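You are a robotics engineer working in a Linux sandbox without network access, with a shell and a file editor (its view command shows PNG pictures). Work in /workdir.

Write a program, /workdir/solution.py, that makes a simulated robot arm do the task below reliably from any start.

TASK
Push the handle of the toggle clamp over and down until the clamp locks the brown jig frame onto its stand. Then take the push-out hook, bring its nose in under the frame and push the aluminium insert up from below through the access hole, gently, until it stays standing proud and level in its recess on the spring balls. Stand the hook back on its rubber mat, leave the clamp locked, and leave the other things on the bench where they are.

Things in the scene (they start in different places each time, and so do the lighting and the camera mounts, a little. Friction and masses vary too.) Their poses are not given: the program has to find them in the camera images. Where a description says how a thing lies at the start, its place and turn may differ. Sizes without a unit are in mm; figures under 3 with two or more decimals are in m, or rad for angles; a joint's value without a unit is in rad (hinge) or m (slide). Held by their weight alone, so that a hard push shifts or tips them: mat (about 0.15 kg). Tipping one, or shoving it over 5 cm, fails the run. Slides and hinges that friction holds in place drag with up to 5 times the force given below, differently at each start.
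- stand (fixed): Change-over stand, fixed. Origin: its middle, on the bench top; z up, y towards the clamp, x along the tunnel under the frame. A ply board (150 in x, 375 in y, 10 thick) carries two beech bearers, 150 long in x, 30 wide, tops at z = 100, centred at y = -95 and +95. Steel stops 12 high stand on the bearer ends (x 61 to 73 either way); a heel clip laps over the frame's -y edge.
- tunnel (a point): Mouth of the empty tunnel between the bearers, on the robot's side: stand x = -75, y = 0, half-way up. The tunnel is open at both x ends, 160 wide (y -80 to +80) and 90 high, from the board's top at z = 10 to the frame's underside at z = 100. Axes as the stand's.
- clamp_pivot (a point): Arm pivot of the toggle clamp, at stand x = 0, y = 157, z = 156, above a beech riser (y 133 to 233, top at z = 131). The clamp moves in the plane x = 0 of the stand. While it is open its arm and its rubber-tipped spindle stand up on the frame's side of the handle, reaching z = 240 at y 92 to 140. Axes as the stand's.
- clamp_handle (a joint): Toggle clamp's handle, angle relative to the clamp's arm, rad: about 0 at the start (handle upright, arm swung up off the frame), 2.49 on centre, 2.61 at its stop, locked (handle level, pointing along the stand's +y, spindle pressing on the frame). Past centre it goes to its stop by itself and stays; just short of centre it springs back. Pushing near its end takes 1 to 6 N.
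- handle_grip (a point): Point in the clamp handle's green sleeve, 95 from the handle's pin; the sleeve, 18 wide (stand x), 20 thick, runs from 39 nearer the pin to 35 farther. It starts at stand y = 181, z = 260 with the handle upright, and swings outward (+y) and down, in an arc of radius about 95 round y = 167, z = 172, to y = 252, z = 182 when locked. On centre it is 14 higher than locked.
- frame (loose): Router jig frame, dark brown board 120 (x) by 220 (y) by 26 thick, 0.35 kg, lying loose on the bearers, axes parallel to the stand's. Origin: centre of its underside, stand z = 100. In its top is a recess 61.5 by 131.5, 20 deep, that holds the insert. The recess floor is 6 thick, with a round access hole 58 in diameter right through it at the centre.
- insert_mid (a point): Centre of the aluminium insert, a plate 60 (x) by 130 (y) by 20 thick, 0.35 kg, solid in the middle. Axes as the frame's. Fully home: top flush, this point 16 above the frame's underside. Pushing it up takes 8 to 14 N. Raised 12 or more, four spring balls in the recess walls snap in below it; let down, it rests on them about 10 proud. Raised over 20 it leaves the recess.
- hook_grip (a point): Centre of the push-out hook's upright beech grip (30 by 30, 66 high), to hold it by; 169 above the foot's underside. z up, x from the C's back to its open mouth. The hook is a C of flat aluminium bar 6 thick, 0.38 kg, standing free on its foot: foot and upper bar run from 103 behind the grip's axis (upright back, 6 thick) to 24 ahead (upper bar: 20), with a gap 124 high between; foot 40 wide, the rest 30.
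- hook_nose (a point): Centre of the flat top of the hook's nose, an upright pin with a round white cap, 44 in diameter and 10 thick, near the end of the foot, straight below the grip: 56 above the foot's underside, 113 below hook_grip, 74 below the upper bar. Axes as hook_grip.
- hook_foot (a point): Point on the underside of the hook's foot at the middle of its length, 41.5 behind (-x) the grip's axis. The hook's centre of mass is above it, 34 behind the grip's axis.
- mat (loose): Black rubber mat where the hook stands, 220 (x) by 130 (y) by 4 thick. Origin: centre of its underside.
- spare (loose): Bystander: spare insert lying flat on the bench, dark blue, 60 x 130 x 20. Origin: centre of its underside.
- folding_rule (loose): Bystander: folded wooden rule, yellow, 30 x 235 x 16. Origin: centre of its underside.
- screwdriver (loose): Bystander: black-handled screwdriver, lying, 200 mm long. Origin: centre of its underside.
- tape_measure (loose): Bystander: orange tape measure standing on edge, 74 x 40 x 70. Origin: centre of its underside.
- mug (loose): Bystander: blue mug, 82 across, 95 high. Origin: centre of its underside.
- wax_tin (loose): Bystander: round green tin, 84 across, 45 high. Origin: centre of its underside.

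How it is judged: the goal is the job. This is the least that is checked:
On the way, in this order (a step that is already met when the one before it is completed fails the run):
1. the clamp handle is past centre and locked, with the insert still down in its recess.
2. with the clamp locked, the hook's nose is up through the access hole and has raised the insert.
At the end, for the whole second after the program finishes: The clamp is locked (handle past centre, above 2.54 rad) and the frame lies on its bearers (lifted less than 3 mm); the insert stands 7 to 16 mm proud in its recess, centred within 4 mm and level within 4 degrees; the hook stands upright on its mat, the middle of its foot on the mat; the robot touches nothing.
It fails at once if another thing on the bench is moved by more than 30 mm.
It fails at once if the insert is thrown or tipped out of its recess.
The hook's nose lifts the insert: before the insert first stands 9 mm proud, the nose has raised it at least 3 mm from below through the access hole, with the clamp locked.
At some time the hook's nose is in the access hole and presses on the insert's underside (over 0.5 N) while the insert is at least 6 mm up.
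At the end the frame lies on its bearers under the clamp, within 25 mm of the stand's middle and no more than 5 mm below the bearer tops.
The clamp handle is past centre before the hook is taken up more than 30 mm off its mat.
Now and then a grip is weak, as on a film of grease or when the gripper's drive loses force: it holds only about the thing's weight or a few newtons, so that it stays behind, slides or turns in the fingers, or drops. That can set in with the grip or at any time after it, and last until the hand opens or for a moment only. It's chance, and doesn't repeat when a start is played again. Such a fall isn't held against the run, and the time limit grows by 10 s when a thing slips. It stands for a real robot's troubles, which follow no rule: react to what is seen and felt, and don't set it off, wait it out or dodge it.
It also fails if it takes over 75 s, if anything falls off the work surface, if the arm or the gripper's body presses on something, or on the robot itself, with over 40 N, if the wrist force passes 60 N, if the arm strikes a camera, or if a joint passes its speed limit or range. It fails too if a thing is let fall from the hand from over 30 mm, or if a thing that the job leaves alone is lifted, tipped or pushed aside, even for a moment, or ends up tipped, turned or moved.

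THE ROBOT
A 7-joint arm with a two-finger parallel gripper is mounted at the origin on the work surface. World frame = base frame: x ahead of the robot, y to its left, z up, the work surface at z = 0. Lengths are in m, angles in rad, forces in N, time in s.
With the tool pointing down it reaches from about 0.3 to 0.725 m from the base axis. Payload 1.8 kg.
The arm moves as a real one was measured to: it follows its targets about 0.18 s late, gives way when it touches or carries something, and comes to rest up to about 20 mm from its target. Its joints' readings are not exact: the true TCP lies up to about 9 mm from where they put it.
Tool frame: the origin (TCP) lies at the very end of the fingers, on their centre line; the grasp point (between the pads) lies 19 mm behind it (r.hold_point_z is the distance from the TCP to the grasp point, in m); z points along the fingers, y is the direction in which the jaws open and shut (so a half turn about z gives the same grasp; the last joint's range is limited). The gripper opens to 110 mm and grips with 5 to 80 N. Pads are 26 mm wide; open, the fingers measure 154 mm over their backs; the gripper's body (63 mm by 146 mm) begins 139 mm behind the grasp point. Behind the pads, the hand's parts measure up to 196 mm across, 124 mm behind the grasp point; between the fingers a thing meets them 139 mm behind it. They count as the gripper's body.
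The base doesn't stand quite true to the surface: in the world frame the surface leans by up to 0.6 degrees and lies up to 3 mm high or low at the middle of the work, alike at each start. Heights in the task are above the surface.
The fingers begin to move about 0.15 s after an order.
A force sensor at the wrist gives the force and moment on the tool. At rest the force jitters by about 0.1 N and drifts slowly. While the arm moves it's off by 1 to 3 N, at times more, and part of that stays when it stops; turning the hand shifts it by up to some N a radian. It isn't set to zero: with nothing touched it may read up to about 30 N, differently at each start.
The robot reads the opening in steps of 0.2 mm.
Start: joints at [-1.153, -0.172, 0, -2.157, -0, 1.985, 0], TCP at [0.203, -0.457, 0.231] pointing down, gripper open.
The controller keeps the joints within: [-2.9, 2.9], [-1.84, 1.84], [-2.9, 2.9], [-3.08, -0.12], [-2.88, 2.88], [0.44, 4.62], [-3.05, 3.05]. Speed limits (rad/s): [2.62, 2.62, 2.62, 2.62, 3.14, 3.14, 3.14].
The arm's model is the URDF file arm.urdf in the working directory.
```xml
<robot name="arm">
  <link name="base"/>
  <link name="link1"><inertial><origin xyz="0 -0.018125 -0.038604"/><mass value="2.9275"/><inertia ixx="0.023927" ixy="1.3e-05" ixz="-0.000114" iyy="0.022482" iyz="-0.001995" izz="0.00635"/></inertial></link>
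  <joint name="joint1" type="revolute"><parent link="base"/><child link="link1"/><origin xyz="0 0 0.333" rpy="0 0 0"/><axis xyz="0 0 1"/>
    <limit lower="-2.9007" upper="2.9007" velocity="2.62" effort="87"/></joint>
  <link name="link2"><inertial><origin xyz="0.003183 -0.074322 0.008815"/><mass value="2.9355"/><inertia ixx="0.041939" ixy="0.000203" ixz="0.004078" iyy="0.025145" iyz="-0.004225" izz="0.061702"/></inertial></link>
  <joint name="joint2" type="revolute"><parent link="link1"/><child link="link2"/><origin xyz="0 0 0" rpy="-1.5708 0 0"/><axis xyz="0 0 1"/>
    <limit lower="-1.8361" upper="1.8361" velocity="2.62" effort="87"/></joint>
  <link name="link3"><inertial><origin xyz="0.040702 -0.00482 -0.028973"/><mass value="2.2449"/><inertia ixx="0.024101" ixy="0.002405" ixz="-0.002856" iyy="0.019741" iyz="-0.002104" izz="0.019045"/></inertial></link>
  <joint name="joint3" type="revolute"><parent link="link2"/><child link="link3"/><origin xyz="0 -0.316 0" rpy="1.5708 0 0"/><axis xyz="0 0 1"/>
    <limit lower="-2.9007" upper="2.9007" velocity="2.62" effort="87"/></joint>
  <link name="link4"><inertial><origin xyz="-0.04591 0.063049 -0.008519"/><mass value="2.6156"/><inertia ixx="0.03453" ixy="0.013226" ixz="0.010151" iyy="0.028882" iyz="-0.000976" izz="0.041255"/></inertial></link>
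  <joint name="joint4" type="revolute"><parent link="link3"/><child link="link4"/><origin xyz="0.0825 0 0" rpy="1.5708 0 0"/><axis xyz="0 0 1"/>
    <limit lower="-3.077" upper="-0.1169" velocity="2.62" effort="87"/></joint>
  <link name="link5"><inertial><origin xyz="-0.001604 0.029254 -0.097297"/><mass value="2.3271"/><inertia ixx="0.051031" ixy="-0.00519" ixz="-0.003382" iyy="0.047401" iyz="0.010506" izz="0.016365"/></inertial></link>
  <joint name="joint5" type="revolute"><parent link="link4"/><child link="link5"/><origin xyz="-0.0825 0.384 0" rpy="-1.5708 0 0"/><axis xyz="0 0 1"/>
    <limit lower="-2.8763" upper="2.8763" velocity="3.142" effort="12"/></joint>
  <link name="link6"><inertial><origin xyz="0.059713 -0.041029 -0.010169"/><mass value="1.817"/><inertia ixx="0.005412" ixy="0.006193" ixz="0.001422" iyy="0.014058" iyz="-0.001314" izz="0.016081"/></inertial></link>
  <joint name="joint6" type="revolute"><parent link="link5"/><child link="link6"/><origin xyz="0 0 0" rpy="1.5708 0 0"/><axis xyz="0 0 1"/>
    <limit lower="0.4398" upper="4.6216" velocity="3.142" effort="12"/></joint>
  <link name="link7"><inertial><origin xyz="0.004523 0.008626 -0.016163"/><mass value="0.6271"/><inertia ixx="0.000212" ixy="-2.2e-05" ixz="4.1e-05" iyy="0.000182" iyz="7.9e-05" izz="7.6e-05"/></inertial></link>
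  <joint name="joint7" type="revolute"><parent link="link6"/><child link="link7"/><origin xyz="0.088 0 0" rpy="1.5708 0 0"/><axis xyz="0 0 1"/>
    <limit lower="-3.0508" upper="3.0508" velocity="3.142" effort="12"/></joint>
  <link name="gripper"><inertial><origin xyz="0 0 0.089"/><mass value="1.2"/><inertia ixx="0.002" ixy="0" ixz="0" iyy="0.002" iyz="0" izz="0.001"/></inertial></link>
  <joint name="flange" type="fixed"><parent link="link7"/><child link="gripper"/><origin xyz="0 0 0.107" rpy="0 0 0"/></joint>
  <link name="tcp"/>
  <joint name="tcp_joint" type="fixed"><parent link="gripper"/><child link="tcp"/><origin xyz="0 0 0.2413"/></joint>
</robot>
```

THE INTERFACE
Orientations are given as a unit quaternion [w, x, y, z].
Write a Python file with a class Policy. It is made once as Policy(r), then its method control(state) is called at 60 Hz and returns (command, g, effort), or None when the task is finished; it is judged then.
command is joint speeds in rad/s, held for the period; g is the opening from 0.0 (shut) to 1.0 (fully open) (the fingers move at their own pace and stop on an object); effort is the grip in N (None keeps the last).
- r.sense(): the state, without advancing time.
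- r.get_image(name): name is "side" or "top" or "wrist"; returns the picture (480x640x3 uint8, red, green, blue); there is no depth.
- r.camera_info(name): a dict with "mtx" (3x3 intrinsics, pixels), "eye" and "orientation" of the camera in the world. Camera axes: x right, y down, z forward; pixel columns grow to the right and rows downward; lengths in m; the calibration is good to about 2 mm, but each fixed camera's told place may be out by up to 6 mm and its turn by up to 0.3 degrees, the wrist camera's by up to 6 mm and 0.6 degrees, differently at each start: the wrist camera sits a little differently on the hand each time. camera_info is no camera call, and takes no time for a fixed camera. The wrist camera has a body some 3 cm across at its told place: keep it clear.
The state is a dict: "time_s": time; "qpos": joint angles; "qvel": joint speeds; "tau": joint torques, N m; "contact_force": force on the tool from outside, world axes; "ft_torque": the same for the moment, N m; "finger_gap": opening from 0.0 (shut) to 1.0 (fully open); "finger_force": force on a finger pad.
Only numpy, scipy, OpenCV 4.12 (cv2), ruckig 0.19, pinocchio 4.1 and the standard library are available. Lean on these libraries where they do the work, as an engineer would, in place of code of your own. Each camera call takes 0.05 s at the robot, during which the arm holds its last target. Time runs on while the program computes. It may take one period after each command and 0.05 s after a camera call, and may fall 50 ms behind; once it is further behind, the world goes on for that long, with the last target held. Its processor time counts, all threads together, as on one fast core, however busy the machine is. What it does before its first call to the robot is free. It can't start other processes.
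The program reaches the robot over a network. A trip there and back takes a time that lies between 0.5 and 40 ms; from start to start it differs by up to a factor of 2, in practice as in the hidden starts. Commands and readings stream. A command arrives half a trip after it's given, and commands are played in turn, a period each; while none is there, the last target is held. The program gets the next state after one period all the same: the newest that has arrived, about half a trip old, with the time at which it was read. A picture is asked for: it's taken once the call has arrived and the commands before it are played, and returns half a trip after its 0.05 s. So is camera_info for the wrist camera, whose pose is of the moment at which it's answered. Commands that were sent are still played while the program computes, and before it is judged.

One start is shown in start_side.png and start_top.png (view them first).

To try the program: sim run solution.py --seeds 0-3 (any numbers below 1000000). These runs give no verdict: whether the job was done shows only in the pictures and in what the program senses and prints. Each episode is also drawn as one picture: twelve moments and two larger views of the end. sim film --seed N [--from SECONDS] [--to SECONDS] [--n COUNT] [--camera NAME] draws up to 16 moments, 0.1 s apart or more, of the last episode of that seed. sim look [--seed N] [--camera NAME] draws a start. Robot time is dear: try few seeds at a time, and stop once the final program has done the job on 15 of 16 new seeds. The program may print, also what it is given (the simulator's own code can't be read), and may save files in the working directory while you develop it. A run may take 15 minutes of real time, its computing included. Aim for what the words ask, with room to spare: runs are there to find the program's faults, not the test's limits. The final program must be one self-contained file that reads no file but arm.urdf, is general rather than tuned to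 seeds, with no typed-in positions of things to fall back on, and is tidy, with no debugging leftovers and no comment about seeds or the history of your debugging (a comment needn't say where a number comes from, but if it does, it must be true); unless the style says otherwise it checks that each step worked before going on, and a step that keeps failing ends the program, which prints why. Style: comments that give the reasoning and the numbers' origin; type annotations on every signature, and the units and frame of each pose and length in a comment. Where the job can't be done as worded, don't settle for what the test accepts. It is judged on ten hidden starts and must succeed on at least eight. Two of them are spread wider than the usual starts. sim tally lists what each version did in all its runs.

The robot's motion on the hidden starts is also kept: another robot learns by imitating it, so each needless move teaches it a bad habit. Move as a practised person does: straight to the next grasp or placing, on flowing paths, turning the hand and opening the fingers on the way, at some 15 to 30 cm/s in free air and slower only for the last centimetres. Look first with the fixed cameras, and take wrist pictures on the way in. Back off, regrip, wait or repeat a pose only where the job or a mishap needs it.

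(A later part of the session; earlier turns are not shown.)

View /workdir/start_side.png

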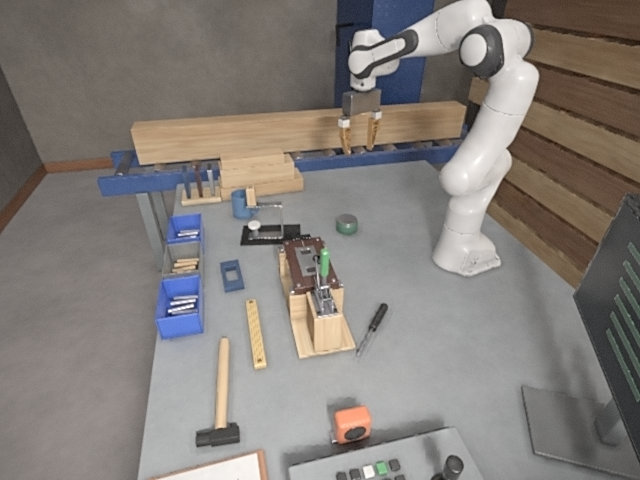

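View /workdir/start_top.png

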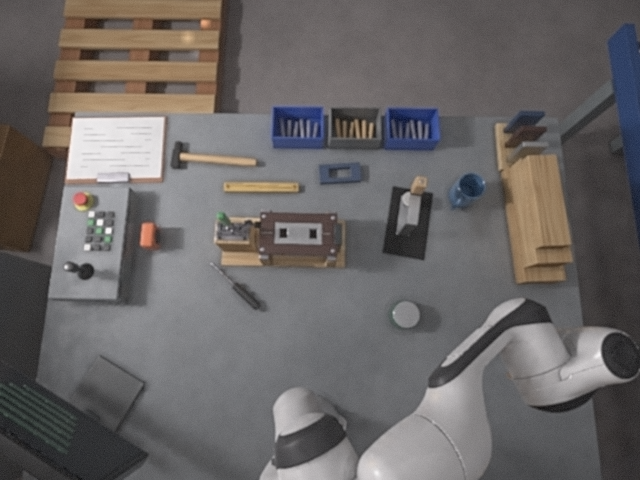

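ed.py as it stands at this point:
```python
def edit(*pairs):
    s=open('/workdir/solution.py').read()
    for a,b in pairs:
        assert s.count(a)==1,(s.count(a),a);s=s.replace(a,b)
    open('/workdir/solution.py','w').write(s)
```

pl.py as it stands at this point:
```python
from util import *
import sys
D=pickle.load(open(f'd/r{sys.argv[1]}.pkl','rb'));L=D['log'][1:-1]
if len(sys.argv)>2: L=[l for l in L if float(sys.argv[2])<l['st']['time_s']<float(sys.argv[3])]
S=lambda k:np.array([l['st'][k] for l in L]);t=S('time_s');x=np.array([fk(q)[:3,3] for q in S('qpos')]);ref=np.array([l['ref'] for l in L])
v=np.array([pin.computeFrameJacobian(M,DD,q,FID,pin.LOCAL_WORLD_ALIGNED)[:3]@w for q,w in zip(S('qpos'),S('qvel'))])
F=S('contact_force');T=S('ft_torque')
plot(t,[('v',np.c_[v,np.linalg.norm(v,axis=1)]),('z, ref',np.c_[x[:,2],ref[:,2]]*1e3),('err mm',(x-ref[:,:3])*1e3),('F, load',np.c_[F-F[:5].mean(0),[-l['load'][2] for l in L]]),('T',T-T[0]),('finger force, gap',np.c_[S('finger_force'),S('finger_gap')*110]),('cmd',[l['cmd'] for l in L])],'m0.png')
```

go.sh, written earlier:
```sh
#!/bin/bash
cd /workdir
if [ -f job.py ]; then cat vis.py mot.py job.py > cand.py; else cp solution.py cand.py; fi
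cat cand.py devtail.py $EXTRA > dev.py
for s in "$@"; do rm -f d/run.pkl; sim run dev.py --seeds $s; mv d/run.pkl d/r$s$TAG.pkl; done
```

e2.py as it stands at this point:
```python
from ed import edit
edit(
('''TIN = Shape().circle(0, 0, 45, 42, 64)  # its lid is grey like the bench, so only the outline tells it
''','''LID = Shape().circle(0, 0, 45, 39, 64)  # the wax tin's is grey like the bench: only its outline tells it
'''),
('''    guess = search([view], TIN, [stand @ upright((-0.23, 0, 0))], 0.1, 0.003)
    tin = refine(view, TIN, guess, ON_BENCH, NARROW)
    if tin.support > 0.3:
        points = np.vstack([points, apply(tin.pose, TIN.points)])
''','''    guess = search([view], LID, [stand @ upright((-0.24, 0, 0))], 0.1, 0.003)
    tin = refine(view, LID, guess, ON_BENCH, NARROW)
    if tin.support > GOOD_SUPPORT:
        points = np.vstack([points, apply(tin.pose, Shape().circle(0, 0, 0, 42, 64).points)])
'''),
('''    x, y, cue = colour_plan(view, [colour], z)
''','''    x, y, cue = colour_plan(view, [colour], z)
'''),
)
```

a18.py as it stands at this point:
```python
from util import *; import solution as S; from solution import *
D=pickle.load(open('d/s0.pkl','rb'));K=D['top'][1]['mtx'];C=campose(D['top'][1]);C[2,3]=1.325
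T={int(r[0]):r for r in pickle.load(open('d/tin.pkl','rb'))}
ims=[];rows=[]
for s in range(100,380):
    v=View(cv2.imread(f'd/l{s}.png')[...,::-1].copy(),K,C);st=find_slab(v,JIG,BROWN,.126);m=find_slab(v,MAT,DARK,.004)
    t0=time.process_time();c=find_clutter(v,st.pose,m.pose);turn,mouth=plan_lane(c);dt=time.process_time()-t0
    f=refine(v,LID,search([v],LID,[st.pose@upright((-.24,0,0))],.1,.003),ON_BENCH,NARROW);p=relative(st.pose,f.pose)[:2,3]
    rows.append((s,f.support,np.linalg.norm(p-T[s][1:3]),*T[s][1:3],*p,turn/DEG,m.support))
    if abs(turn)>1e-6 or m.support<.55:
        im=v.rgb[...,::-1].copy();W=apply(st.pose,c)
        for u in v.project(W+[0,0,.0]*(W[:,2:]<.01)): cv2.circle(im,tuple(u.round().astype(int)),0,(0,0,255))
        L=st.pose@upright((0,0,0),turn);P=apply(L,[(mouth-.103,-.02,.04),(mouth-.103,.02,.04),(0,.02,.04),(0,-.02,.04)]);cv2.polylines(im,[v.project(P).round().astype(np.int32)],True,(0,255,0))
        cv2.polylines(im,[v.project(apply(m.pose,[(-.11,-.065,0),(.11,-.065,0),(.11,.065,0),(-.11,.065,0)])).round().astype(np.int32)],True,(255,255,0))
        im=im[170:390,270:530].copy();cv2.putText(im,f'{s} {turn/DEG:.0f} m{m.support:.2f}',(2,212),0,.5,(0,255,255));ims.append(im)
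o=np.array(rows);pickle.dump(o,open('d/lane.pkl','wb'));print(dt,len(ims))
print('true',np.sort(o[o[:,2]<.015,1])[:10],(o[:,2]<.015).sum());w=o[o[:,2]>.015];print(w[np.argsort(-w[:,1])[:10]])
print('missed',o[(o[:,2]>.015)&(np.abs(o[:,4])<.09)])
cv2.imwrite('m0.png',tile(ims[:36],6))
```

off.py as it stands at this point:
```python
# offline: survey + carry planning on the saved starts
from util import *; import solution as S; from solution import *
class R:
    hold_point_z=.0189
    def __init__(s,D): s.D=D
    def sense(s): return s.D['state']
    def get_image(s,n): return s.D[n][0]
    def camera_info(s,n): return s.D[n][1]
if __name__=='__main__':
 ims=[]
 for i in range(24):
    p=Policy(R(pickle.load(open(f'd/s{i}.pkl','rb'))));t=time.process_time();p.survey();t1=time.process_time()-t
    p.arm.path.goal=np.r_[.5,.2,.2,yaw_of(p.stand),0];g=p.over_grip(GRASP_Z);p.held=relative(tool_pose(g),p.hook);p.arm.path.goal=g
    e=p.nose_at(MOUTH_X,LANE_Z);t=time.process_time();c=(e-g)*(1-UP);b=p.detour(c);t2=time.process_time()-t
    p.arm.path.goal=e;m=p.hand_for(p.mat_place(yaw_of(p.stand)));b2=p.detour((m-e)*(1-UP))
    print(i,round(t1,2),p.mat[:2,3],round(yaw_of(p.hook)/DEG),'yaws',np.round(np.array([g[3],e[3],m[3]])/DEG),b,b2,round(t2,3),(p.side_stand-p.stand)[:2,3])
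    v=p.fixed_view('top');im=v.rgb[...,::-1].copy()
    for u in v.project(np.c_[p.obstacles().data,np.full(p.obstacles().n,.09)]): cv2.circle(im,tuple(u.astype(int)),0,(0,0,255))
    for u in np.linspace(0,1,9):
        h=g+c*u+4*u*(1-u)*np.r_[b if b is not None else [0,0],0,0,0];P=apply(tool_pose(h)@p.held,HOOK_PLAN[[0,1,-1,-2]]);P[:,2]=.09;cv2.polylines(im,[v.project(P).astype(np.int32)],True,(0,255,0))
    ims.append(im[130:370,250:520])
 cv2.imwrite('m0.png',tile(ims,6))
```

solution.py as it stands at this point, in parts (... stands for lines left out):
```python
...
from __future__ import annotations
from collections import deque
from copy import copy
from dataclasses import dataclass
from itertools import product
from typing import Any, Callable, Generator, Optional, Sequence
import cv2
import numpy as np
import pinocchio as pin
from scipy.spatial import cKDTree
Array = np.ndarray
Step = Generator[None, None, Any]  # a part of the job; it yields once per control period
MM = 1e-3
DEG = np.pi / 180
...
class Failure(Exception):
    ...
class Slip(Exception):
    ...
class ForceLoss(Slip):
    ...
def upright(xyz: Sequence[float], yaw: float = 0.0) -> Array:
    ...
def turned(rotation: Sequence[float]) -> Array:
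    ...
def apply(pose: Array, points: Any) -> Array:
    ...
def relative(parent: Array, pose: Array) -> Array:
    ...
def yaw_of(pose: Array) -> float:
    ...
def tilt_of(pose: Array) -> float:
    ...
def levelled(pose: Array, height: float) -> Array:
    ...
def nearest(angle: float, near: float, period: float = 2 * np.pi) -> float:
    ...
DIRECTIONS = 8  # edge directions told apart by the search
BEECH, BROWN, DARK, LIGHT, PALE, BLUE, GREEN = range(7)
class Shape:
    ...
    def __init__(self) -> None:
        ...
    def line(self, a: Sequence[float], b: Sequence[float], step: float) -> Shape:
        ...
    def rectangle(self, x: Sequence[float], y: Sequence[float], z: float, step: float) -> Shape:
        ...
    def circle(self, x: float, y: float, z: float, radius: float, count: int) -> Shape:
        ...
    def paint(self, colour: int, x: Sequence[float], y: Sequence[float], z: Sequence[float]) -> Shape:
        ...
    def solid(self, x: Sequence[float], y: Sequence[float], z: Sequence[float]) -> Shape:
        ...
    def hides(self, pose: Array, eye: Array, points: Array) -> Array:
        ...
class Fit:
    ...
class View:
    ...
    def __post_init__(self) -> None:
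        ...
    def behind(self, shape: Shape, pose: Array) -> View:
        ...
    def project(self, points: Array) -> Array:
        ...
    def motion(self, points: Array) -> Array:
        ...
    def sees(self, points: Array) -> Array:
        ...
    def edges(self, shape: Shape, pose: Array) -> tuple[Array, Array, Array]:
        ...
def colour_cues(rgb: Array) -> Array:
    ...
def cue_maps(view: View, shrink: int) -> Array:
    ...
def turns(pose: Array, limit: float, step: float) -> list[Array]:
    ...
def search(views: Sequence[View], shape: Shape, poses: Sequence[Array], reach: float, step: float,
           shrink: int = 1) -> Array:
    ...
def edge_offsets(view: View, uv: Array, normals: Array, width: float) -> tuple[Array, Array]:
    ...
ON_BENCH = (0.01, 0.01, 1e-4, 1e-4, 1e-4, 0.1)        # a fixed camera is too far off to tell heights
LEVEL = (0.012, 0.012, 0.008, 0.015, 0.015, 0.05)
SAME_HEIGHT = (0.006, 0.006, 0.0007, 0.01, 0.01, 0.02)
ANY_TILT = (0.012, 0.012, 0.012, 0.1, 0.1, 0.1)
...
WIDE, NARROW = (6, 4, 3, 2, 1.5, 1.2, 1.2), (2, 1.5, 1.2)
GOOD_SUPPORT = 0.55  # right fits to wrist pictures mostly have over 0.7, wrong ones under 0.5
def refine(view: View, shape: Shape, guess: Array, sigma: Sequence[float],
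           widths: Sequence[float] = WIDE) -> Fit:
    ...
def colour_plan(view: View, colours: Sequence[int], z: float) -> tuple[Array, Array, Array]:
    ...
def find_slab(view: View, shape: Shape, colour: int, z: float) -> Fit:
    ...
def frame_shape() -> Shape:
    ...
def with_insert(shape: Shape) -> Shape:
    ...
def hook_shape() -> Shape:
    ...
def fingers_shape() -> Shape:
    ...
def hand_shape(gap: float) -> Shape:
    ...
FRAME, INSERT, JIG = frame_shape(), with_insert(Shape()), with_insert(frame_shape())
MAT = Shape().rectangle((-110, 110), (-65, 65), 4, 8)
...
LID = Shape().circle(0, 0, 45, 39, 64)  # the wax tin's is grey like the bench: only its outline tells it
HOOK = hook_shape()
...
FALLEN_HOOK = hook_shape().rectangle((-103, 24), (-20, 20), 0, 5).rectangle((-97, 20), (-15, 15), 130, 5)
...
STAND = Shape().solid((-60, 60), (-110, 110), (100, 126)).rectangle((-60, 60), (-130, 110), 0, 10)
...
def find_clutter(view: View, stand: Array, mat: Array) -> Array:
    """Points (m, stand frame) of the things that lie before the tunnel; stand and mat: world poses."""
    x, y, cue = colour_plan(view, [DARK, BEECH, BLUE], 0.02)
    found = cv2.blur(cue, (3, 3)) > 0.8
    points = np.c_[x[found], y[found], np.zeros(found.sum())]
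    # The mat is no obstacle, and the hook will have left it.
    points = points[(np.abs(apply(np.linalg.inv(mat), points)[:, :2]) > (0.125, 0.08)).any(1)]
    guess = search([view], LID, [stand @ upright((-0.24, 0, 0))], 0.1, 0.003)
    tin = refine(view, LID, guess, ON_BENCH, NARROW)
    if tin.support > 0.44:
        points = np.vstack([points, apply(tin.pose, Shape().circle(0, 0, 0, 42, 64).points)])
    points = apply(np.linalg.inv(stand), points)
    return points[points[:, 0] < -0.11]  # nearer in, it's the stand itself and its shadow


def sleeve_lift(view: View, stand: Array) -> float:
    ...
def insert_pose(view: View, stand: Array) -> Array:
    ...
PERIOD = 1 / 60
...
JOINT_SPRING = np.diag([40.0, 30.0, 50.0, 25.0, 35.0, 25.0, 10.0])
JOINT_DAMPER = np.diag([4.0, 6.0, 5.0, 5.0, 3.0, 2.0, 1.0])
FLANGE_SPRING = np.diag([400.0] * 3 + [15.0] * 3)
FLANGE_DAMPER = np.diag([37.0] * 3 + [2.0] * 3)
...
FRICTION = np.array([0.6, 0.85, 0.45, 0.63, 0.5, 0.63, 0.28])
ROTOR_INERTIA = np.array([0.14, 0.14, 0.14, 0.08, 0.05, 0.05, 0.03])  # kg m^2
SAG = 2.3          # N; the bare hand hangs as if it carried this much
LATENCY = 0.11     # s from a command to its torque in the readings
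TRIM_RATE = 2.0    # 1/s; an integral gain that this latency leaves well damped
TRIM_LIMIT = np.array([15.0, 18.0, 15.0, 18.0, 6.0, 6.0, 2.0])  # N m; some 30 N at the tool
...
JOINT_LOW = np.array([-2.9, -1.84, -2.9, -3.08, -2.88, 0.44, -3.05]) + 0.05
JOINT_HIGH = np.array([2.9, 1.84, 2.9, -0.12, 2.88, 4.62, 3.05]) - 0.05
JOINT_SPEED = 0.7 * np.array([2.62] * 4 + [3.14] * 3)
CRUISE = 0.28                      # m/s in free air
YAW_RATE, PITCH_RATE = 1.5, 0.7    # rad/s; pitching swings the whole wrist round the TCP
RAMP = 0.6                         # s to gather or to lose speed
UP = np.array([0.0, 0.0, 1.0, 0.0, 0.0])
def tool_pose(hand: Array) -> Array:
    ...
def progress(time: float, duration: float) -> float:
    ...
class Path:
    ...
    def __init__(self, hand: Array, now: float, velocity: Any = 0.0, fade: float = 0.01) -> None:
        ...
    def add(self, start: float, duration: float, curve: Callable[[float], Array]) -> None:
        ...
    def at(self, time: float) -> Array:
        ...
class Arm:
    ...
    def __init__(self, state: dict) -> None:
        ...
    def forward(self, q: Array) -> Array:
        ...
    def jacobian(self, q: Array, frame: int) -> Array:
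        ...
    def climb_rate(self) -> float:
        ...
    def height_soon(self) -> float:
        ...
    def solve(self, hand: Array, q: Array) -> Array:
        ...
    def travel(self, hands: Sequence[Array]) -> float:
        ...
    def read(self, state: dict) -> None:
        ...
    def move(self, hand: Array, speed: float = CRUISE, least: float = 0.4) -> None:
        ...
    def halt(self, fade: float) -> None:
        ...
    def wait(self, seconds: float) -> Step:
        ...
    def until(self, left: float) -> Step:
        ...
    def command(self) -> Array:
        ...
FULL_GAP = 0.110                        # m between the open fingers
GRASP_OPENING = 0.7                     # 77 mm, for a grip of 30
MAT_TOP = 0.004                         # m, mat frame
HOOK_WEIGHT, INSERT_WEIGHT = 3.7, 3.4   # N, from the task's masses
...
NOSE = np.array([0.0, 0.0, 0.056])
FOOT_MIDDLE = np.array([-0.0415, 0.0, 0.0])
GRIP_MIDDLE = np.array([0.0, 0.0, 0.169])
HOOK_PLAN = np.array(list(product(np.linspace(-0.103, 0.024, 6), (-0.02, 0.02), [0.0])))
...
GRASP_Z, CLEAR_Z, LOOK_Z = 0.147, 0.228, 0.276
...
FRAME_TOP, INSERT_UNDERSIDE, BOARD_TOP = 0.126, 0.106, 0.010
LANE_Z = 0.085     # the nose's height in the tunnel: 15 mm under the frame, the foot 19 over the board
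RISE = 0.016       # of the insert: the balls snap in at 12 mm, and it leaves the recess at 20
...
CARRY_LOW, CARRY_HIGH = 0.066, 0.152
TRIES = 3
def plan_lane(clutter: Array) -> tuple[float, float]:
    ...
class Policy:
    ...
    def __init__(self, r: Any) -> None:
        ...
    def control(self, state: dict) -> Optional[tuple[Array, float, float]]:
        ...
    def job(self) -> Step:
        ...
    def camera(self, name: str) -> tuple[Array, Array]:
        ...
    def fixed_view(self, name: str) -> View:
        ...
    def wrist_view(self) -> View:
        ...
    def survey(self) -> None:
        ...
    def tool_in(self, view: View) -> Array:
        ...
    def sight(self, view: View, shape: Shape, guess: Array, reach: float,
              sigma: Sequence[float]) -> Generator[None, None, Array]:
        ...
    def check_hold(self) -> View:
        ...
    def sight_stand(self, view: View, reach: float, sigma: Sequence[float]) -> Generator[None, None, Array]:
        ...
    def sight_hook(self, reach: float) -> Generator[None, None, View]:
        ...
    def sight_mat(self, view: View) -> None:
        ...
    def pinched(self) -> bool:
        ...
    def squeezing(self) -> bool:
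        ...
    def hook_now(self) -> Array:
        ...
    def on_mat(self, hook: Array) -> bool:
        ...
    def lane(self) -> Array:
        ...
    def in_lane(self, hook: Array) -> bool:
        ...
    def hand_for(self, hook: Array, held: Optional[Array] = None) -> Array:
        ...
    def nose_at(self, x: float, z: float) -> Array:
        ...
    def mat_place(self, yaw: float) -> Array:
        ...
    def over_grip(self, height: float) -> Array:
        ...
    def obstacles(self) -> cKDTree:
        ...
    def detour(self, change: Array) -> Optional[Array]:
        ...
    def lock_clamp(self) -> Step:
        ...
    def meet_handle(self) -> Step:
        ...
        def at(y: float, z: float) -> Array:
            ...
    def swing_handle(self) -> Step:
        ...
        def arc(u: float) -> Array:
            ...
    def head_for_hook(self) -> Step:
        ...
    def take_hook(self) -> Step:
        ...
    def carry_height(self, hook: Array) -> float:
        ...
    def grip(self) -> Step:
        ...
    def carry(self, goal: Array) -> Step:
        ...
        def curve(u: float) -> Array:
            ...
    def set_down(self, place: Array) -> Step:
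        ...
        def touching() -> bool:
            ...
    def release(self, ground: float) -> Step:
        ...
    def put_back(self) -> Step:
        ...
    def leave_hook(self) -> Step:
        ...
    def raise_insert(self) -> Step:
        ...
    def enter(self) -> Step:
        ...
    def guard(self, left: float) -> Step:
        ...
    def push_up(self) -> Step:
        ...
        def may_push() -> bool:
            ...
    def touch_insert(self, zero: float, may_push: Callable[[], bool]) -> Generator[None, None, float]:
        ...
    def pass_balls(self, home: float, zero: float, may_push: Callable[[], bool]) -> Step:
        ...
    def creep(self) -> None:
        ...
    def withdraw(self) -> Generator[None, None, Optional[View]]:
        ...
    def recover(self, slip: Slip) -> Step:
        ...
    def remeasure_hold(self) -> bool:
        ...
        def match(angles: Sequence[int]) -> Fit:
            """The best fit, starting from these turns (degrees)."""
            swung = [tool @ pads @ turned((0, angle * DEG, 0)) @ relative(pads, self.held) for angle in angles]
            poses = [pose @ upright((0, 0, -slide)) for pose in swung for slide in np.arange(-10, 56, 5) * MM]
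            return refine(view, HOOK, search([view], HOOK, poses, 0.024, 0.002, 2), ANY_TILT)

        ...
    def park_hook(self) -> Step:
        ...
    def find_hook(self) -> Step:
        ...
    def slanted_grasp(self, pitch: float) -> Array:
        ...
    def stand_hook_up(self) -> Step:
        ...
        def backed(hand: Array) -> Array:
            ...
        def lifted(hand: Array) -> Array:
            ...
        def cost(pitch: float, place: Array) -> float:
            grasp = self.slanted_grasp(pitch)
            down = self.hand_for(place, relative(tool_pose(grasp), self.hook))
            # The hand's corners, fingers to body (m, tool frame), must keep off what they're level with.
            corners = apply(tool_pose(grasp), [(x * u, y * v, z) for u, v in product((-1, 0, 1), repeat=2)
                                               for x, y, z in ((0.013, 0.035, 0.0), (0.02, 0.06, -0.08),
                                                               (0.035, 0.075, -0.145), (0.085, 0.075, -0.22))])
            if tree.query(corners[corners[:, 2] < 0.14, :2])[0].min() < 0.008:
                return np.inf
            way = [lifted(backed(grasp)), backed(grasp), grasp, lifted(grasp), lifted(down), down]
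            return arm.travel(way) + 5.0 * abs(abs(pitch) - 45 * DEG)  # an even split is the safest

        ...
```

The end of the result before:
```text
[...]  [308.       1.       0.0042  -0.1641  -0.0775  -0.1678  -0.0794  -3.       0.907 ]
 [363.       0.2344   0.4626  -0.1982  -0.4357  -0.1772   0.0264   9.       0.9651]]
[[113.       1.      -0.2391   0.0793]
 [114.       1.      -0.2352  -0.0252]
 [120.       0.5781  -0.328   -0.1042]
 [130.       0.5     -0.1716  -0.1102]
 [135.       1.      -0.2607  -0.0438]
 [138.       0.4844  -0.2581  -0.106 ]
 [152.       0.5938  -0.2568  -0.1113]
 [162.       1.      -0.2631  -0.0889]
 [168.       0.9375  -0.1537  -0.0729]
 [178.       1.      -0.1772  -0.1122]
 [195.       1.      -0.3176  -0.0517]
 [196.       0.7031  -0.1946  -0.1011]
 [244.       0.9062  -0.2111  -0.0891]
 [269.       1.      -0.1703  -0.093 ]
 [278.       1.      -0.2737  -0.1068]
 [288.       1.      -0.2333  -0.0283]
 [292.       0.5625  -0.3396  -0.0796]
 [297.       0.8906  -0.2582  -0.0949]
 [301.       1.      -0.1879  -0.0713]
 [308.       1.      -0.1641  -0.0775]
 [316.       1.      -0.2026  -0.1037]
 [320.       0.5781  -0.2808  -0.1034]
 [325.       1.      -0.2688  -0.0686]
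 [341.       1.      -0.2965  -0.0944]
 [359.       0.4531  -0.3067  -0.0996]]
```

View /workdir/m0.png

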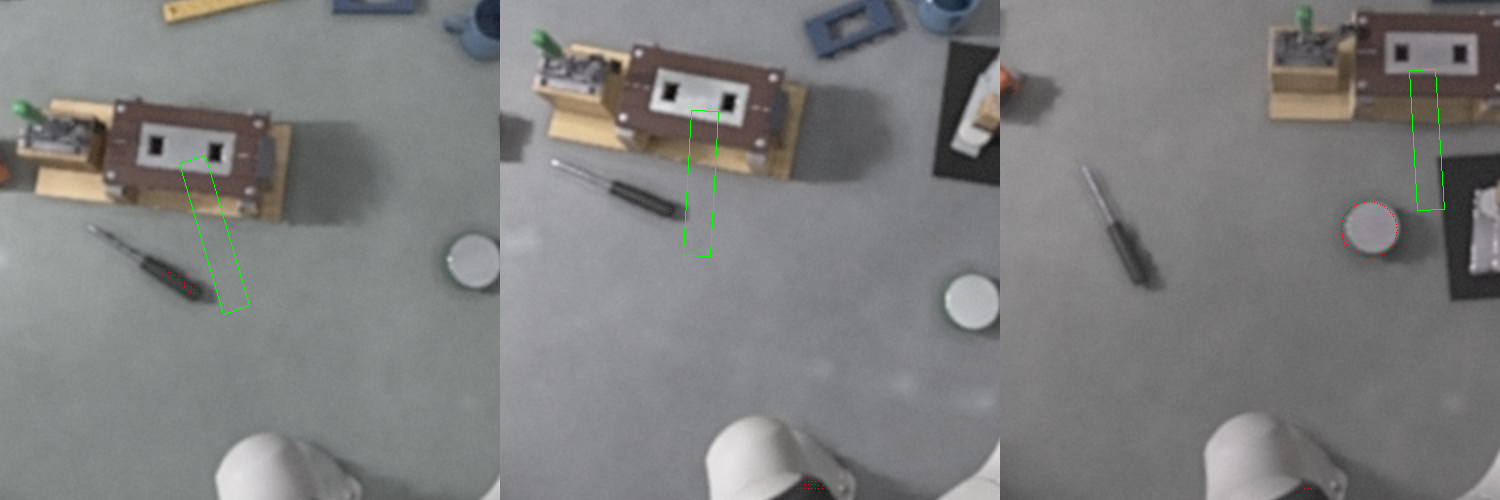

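```bash
cd /workdir && python3 - <<'EOF'
from ed import edit
edit(('    if tin.support > 0.44:','    if tin.support > GOOD_SUPPORT:'),('found = cv2.blur(cue, (3, 3)) > 0.8','found = cv2.blur(cue, (3, 3)) > 0.66'))
EOF
sed -i 's/im\[170:390,270:530\]/im[170:390,190:450]/' a18.py; python3 a18.py | head -1
```

View /workdir/m0.png

```text
0.024399658000007207 11
```

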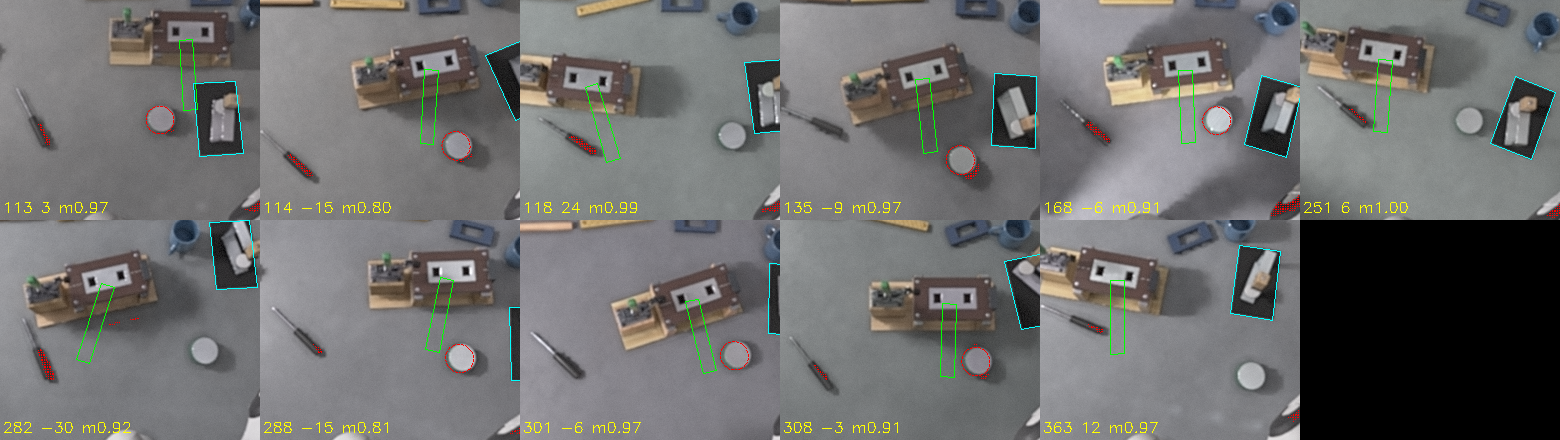

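```bash
cd /workdir && python3 - <<'EOF'
from ed import edit
edit(('''    x, y, cue = colour_plan(view, [DARK, BEECH, BLUE], 0.02)
    found = cv2.blur(cue, (3, 3)) > 0.66
''','''    x, y, dark = colour_plan(view, [DARK], 0.02)
    # Dark things count if they're under 45 mm wide, like the screwdriver's handle; wider, it's a shadow.
    narrow = cv2.morphologyEx(dark, cv2.MORPH_TOPHAT, np.ones((9, 9), np.uint8))
    coloured = colour_plan(view, [BEECH, BLUE], 0.02)[2]
    found = (cv2.blur(narrow, (3, 3)) > 0.25) | (cv2.blur(coloured, (3, 3)) > 0.6)
'''))
EOF
python3 a18.py | head -1
```

View /workdir/m0.png

```text
0.033143288999994525 17
```

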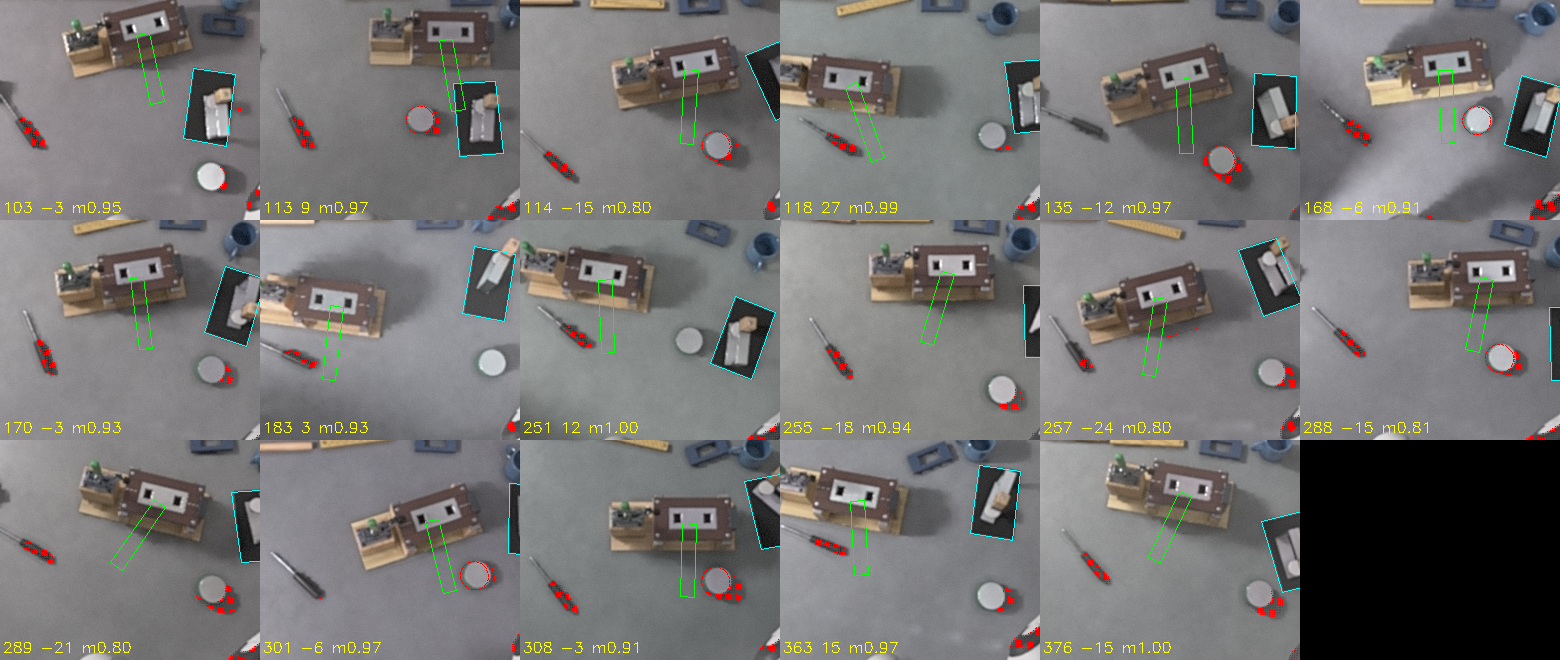

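```bash
cd /workdir && python3 - <<'EOF'
from ed import edit
edit(('''    # The mat is no obstacle, and the hook will have left it.
    points = points[(np.abs(apply(np.linalg.inv(mat), points)[:, :2]) > (0.125, 0.08)).any(1)]
''','''    # The mat is no obstacle, and the hook will have left it.
    points = points[(np.abs(apply(np.linalg.inv(mat), points)[:, :2]) > (0.125, 0.08)).any(1)]
    points = points[apply(np.linalg.inv(stand), points)[:, 0] < -0.135]  # not the stand or its shadow
'''),
('''    points = apply(np.linalg.inv(stand), points)
    return points[points[:, 0] < -0.11]  # nearer in, it's the stand itself and its shadow
''','''    return apply(np.linalg.inv(stand), points)
'''),
('''            swung = [tool @ pads @ turned((0, angle * DEG, 0)) @ relative(pads, self.held) for angle in angles]
''','''            swung = [tool @ pads @ turned((0, a * DEG, 0)) @ relative(pads, self.held) for a in angles]
'''),
('''            # The hand's corners, fingers to body (m, tool frame), must keep off what they're level with.
            corners = apply(tool_pose(grasp), [(x * u, y * v, z) for u, v in product((-1, 0, 1), repeat=2)
                                               for x, y, z in ((0.013, 0.035, 0.0), (0.02, 0.06, -0.08),
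                                                               (0.035, 0.075, -0.145), (0.085, 0.075, -0.22))])
''','''            # The hand's corners, fingers to body (m, tool frame), must keep off what they're level with.
            sections = (0.013, 0.035, 0.0), (0.02, 0.06, -0.08), (0.035, 0.075, -0.145), (0.085, 0.075, -0.22)
            corners = apply(tool_pose(grasp), [(x * u, y * v, z) for x, y, z in sections
                                               for u, v in product((-1, 0, 1), repeat=2)])
'''))
EOF
python3 a18.py | head -1; python3 -c "
import pickle;o=pickle.load(open('d/lane.pkl','rb'));print(o[o[:,7]!=0][:,[0,7]].round().tolist())"
awk 'length>110{print FILENAME": "FNR": "length}' solution.py
sed -i 's/e=p.nose_at(MOUTH_X/e=p.nose_at(p.mouth/' off.py; python3 off.py | cut -c1-150
./go.sh 114 118
```

```text
0.030863805999999272 11
[[113.0, 9.0], [114.0, -15.0], [118.0, 27.0], [135.0, -12.0], [168.0, -6.0], [183.0, 3.0], [251.0, 12.0], [288.0, -15.0], [301.0, -6.0], [308.0, -3.0], [363.0, 15.0]]
0 0.66 [ 0.4996 -0.4516] -8 yaws [ -98. -104. -101.] [-0.075  0.   ] [-0.075  0.   ] 0.01 [-0.0002  0.0063]
1 0.6 [ 0.4091 -0.447 ] 159 yaws [-111.  103.   89.] [0. 0.] [0. 0.] 0.001 [ 0.0033 -0.0073]
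2 0.64 [ 0.4487 -0.4816] 165 yaws [-105.   78.   95.] [-0.06 -0.03] [-0.075  0.   ] 0.006 [0.0009 0.0048]
3 0.57 [ 0.4941 -0.3468] 27 yaws [-63. -88. -74.] [-0.045  0.   ] [-0.03  0.  ] 0.003 [ 0.001  -0.0022]
4 0.64 [ 0.5361 -0.396 ] 180 yaws [-90.  78.  85.] [-0.09  0.  ] [-0.105  0.   ] 0.011 [ 0.0076 -0.0054]
5 0.57 [ 0.431  -0.2833] 4 yaws [-86. -96. -78.] [-0.045  0.   ] [-0.045  0.   ] 0.003 [-0.0002  0.0006]
6 0.68 [ 0.4888 -0.4734] -177 yaws [-87.  76. 103.] [-0.045  0.   ] [-0.06   0.015] 0.003 [-0.0014  0.0007]
7 0.64 [ 0.4411 -0.4645] 171 yaws [-99.  82.  92.] [-0.015  0.015] [-0.03  0.03] 0.002 [0.0001 0.0024]
8 0.63 [ 0.4646 -0.4884] 5 yaws [-85. -82. -93.] [-0.015  0.   ] [-0.015  0.   ] 0.001 [-0.0038 -0.0058]
9 0.62 [ 0.5369 -0.4166] 22 yaws [-68. -82. -80.] [-0.06  -0.015] [-0.06  0.  ] 0.006 [-0.001   0.0091]
10 0.62 [ 0.5778 -0.2622] 14 yaws [ -76. -100.  -75.] [-0.12  0.  ] [-0.12  -0.015] 0.018 [0.006  0.0028]
11 0.61 [ 0.4644 -0.4929] 178 yaws [-92.  77. 100.] [-0.045  0.   ] [-0.06  0.  ] 0.003 [ 0.0101 -0.0064]
12 0.57 [ 0.4671 -0.3987] -173 yaws [-83.  84.  88.] [-0.06  0.  ] [-0.075  0.   ] 0.005 [ 0.0015 -0.0071]
13 0.56 [ 0.391  -0.3613] -9 yaws [-99. -97. -93.] [-0.045  0.   ] [-0.045  0.   ] 0.003 [-0.0097 -0.0104]
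14 0.55 [ 0.4304 -0.4614] -1 yaws [-91. -79. -89.] [0. 0.] [ 0.    -0.015] 0.001 [ 0.0058 -0.0069]
15 0.56 [ 0.4697 -0.2895] 5 yaws [ -85. -103.  -76.] [-0.06  0.  ] [-0.06  0.  ] 0.005 [-0.0012  0.0003]
16 0.57 [ 0.5103 -0.4055] -3 yaws [-93. -94. -73.] [-0.075  0.   ] [-0.06  0.  ] 0.007 [ 0.0055 -0.0033]
17 0.63 [ 0.4707 -0.3352] -164 yaws [-74.  86.  74.] [-0.03  0.  ] [-0.045  0.   ] 0.002 [ 0.0047 -0.0088]
18 0.62 [ 0.5854 -0.3091] 158 yaws [-112.   78.   73.] [-0.12 -0.09] None 0.026 [-0.0002  0.0054]
19 0.64 [ 0.5029 -0.4419] -15 yaws [-105. -102.  -86.] [-0.06  0.  ] [-0.06  0.03] 0.005 [ 0.0002 -0.0023]
20 0.67 [ 0.4515 -0.4444] -146 yaws [-56.  91. 101.] [-0.045  0.   ] [-0.06  0.  ] 0.003 [0.0043 0.0018]
21 0.62 [ 0.5193 -0.3606] -166 yaws [-76.  78.  97.] [-0.045  0.   ] [-0.075  0.   ] 0.004 [-0.0121 -0.0017]
22 0.68 [ 0.5793 -0.2789] 31 yaws [-59. -86. -80.] [-0.03  0.  ] [-0.045  0.   ] 0.002 [ 0.0016 -0.0004]
23 0.57 [ 0.425  -0.4451] 168 yaws [-102.   97.   86.] [-0.045  0.   ] [-0.075  0.   ] 0.004 [ 0.0014 -0.0004]
seed 114: ran (23.0 s, 0.69 s of it while the program computed)
  peaks (forces smoothed over 0.04 s; joint_speed as a share of its limit): {'wrist_N': 8.68, 'joint_speed': 0.46}
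  printed:
    Done: the clamp is locked, the insert stands proud, the hook is on its mat.
    {'sleeve': -1.6, 'moved': 2.2, 'bow': [(-45.0, -30.0), (-45.0, 0.0)], 'push': ['t 13.8 touch 104.9 top 14.2 F 4.8 lat 2.8'], 'proud,tilt': [(9.6, 0.5)]} min sup (0.7, 'HOOK')
seed 114 drawn, picture: /workdir/pics/film_50_114.png
1 run
seed 118: ran (25.99 s, 0.74 s of it while the program computed)
  peaks (forces smoothed over 0.04 s; joint_speed as a share of its limit): {'wrist_N': 9.49, 'joint_speed': 0.42}
  printed:
    Done: the clamp is locked, the insert stands proud, the hook is on its mat.
    {'sleeve': -2.7, 'moved': 2.3, 'bow': [(-105.0, 0.0), (-105.0, 0.0)], 'push': ['t 15.7 touch 106.3 top 14.2 F 5.7 lat 2.8'], 'proud,tilt': [(10.5, 0.6)]} min sup (0.79, 'HOOK')
seed 118 drawn, picture: /workdir/pics/film_51_118.png
1 run
```

View /workdir/pics/film_50_114.png

View /workdir/pics/film_51_118.png

```bash
cd /workdir && sim tally | tail -3; cat inj.py; python3 pl.py 118 0 4
```

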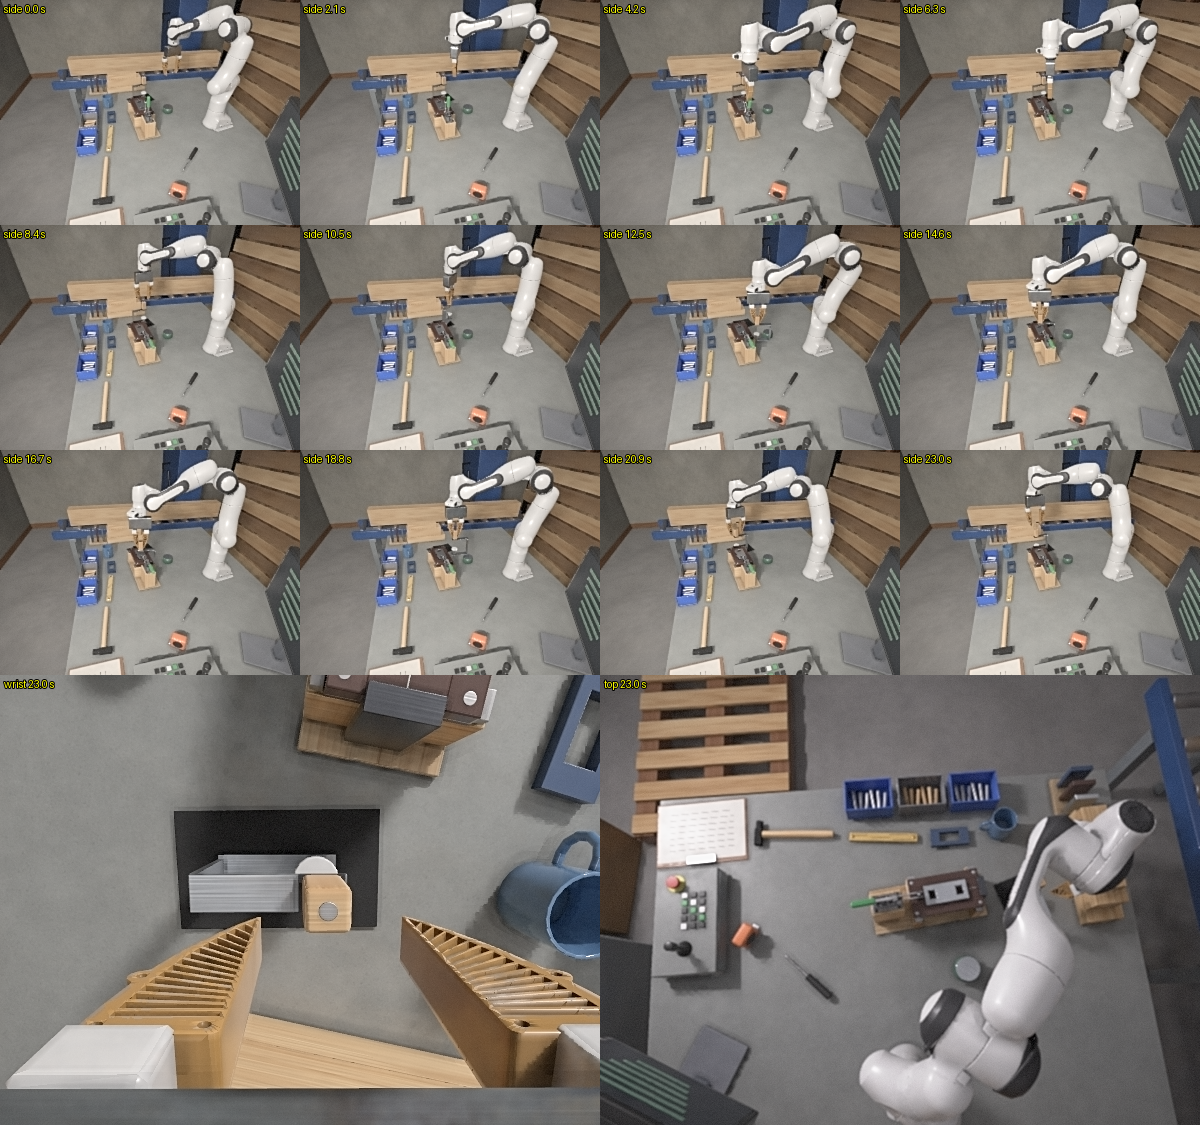

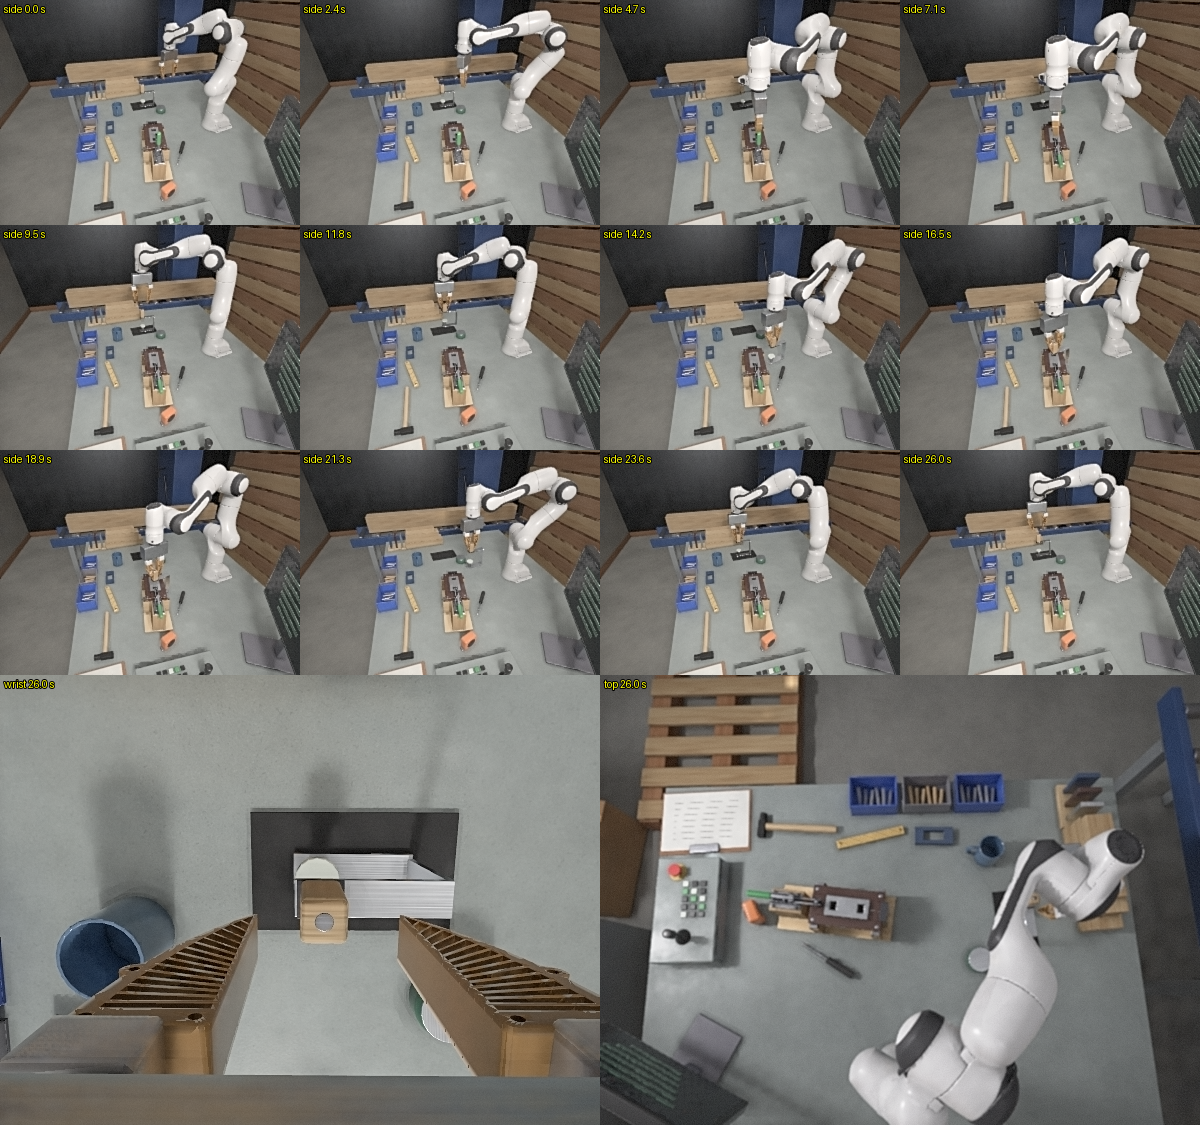

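```text
version 14, dev.py: 6 runs, on seeds 104,107-108,113-114,119; peak wrist force 21 N, highest fall 10 mm, largest shift of a thing to be left alone 12 mm
version 15, dev.py: 2 runs, on seeds 114,118; peak wrist force 10 N, highest fall 0 mm, largest shift of a thing to be left alone 0 mm
The program as it stands hasn't run.

# development only: fake a weak grip by easing the fingers open
_Q=Policy
class Policy(_Q):
    t0=None;done=False
    def control(s,st):
        h=s.held;st=dict(st)
        if s.t0 is None and h is not None:
            n=relative(s.stand,s.hook_now())[:3,3]
            if {'lift':True,'carry':n[1]>-.2,'back':s.raised and n[1]<-.12,'push':s.arm.pushing and n[2]>.045}[WHEN]: s.t0=st['time_s'];print('inject',s.t0)
        on=s.t0 is not None and not s.done
        if on and (st['time_s']>s.t0+LAST or s.opening>.3): s.done=True;on=False
        if on and GREASE: st['finger_force']=70.
        if on and s.held is not None and GREASE and not s.firm is None:
            z=relative(s.hook_true,s.arm.pose)[2,3] if hasattr(s,'hook_true') else 0
        o=_Q.control(s,st)
        if o is not None and on and s.opening<.3: o=(o[0],GAP/110,o[2])
        return o
```

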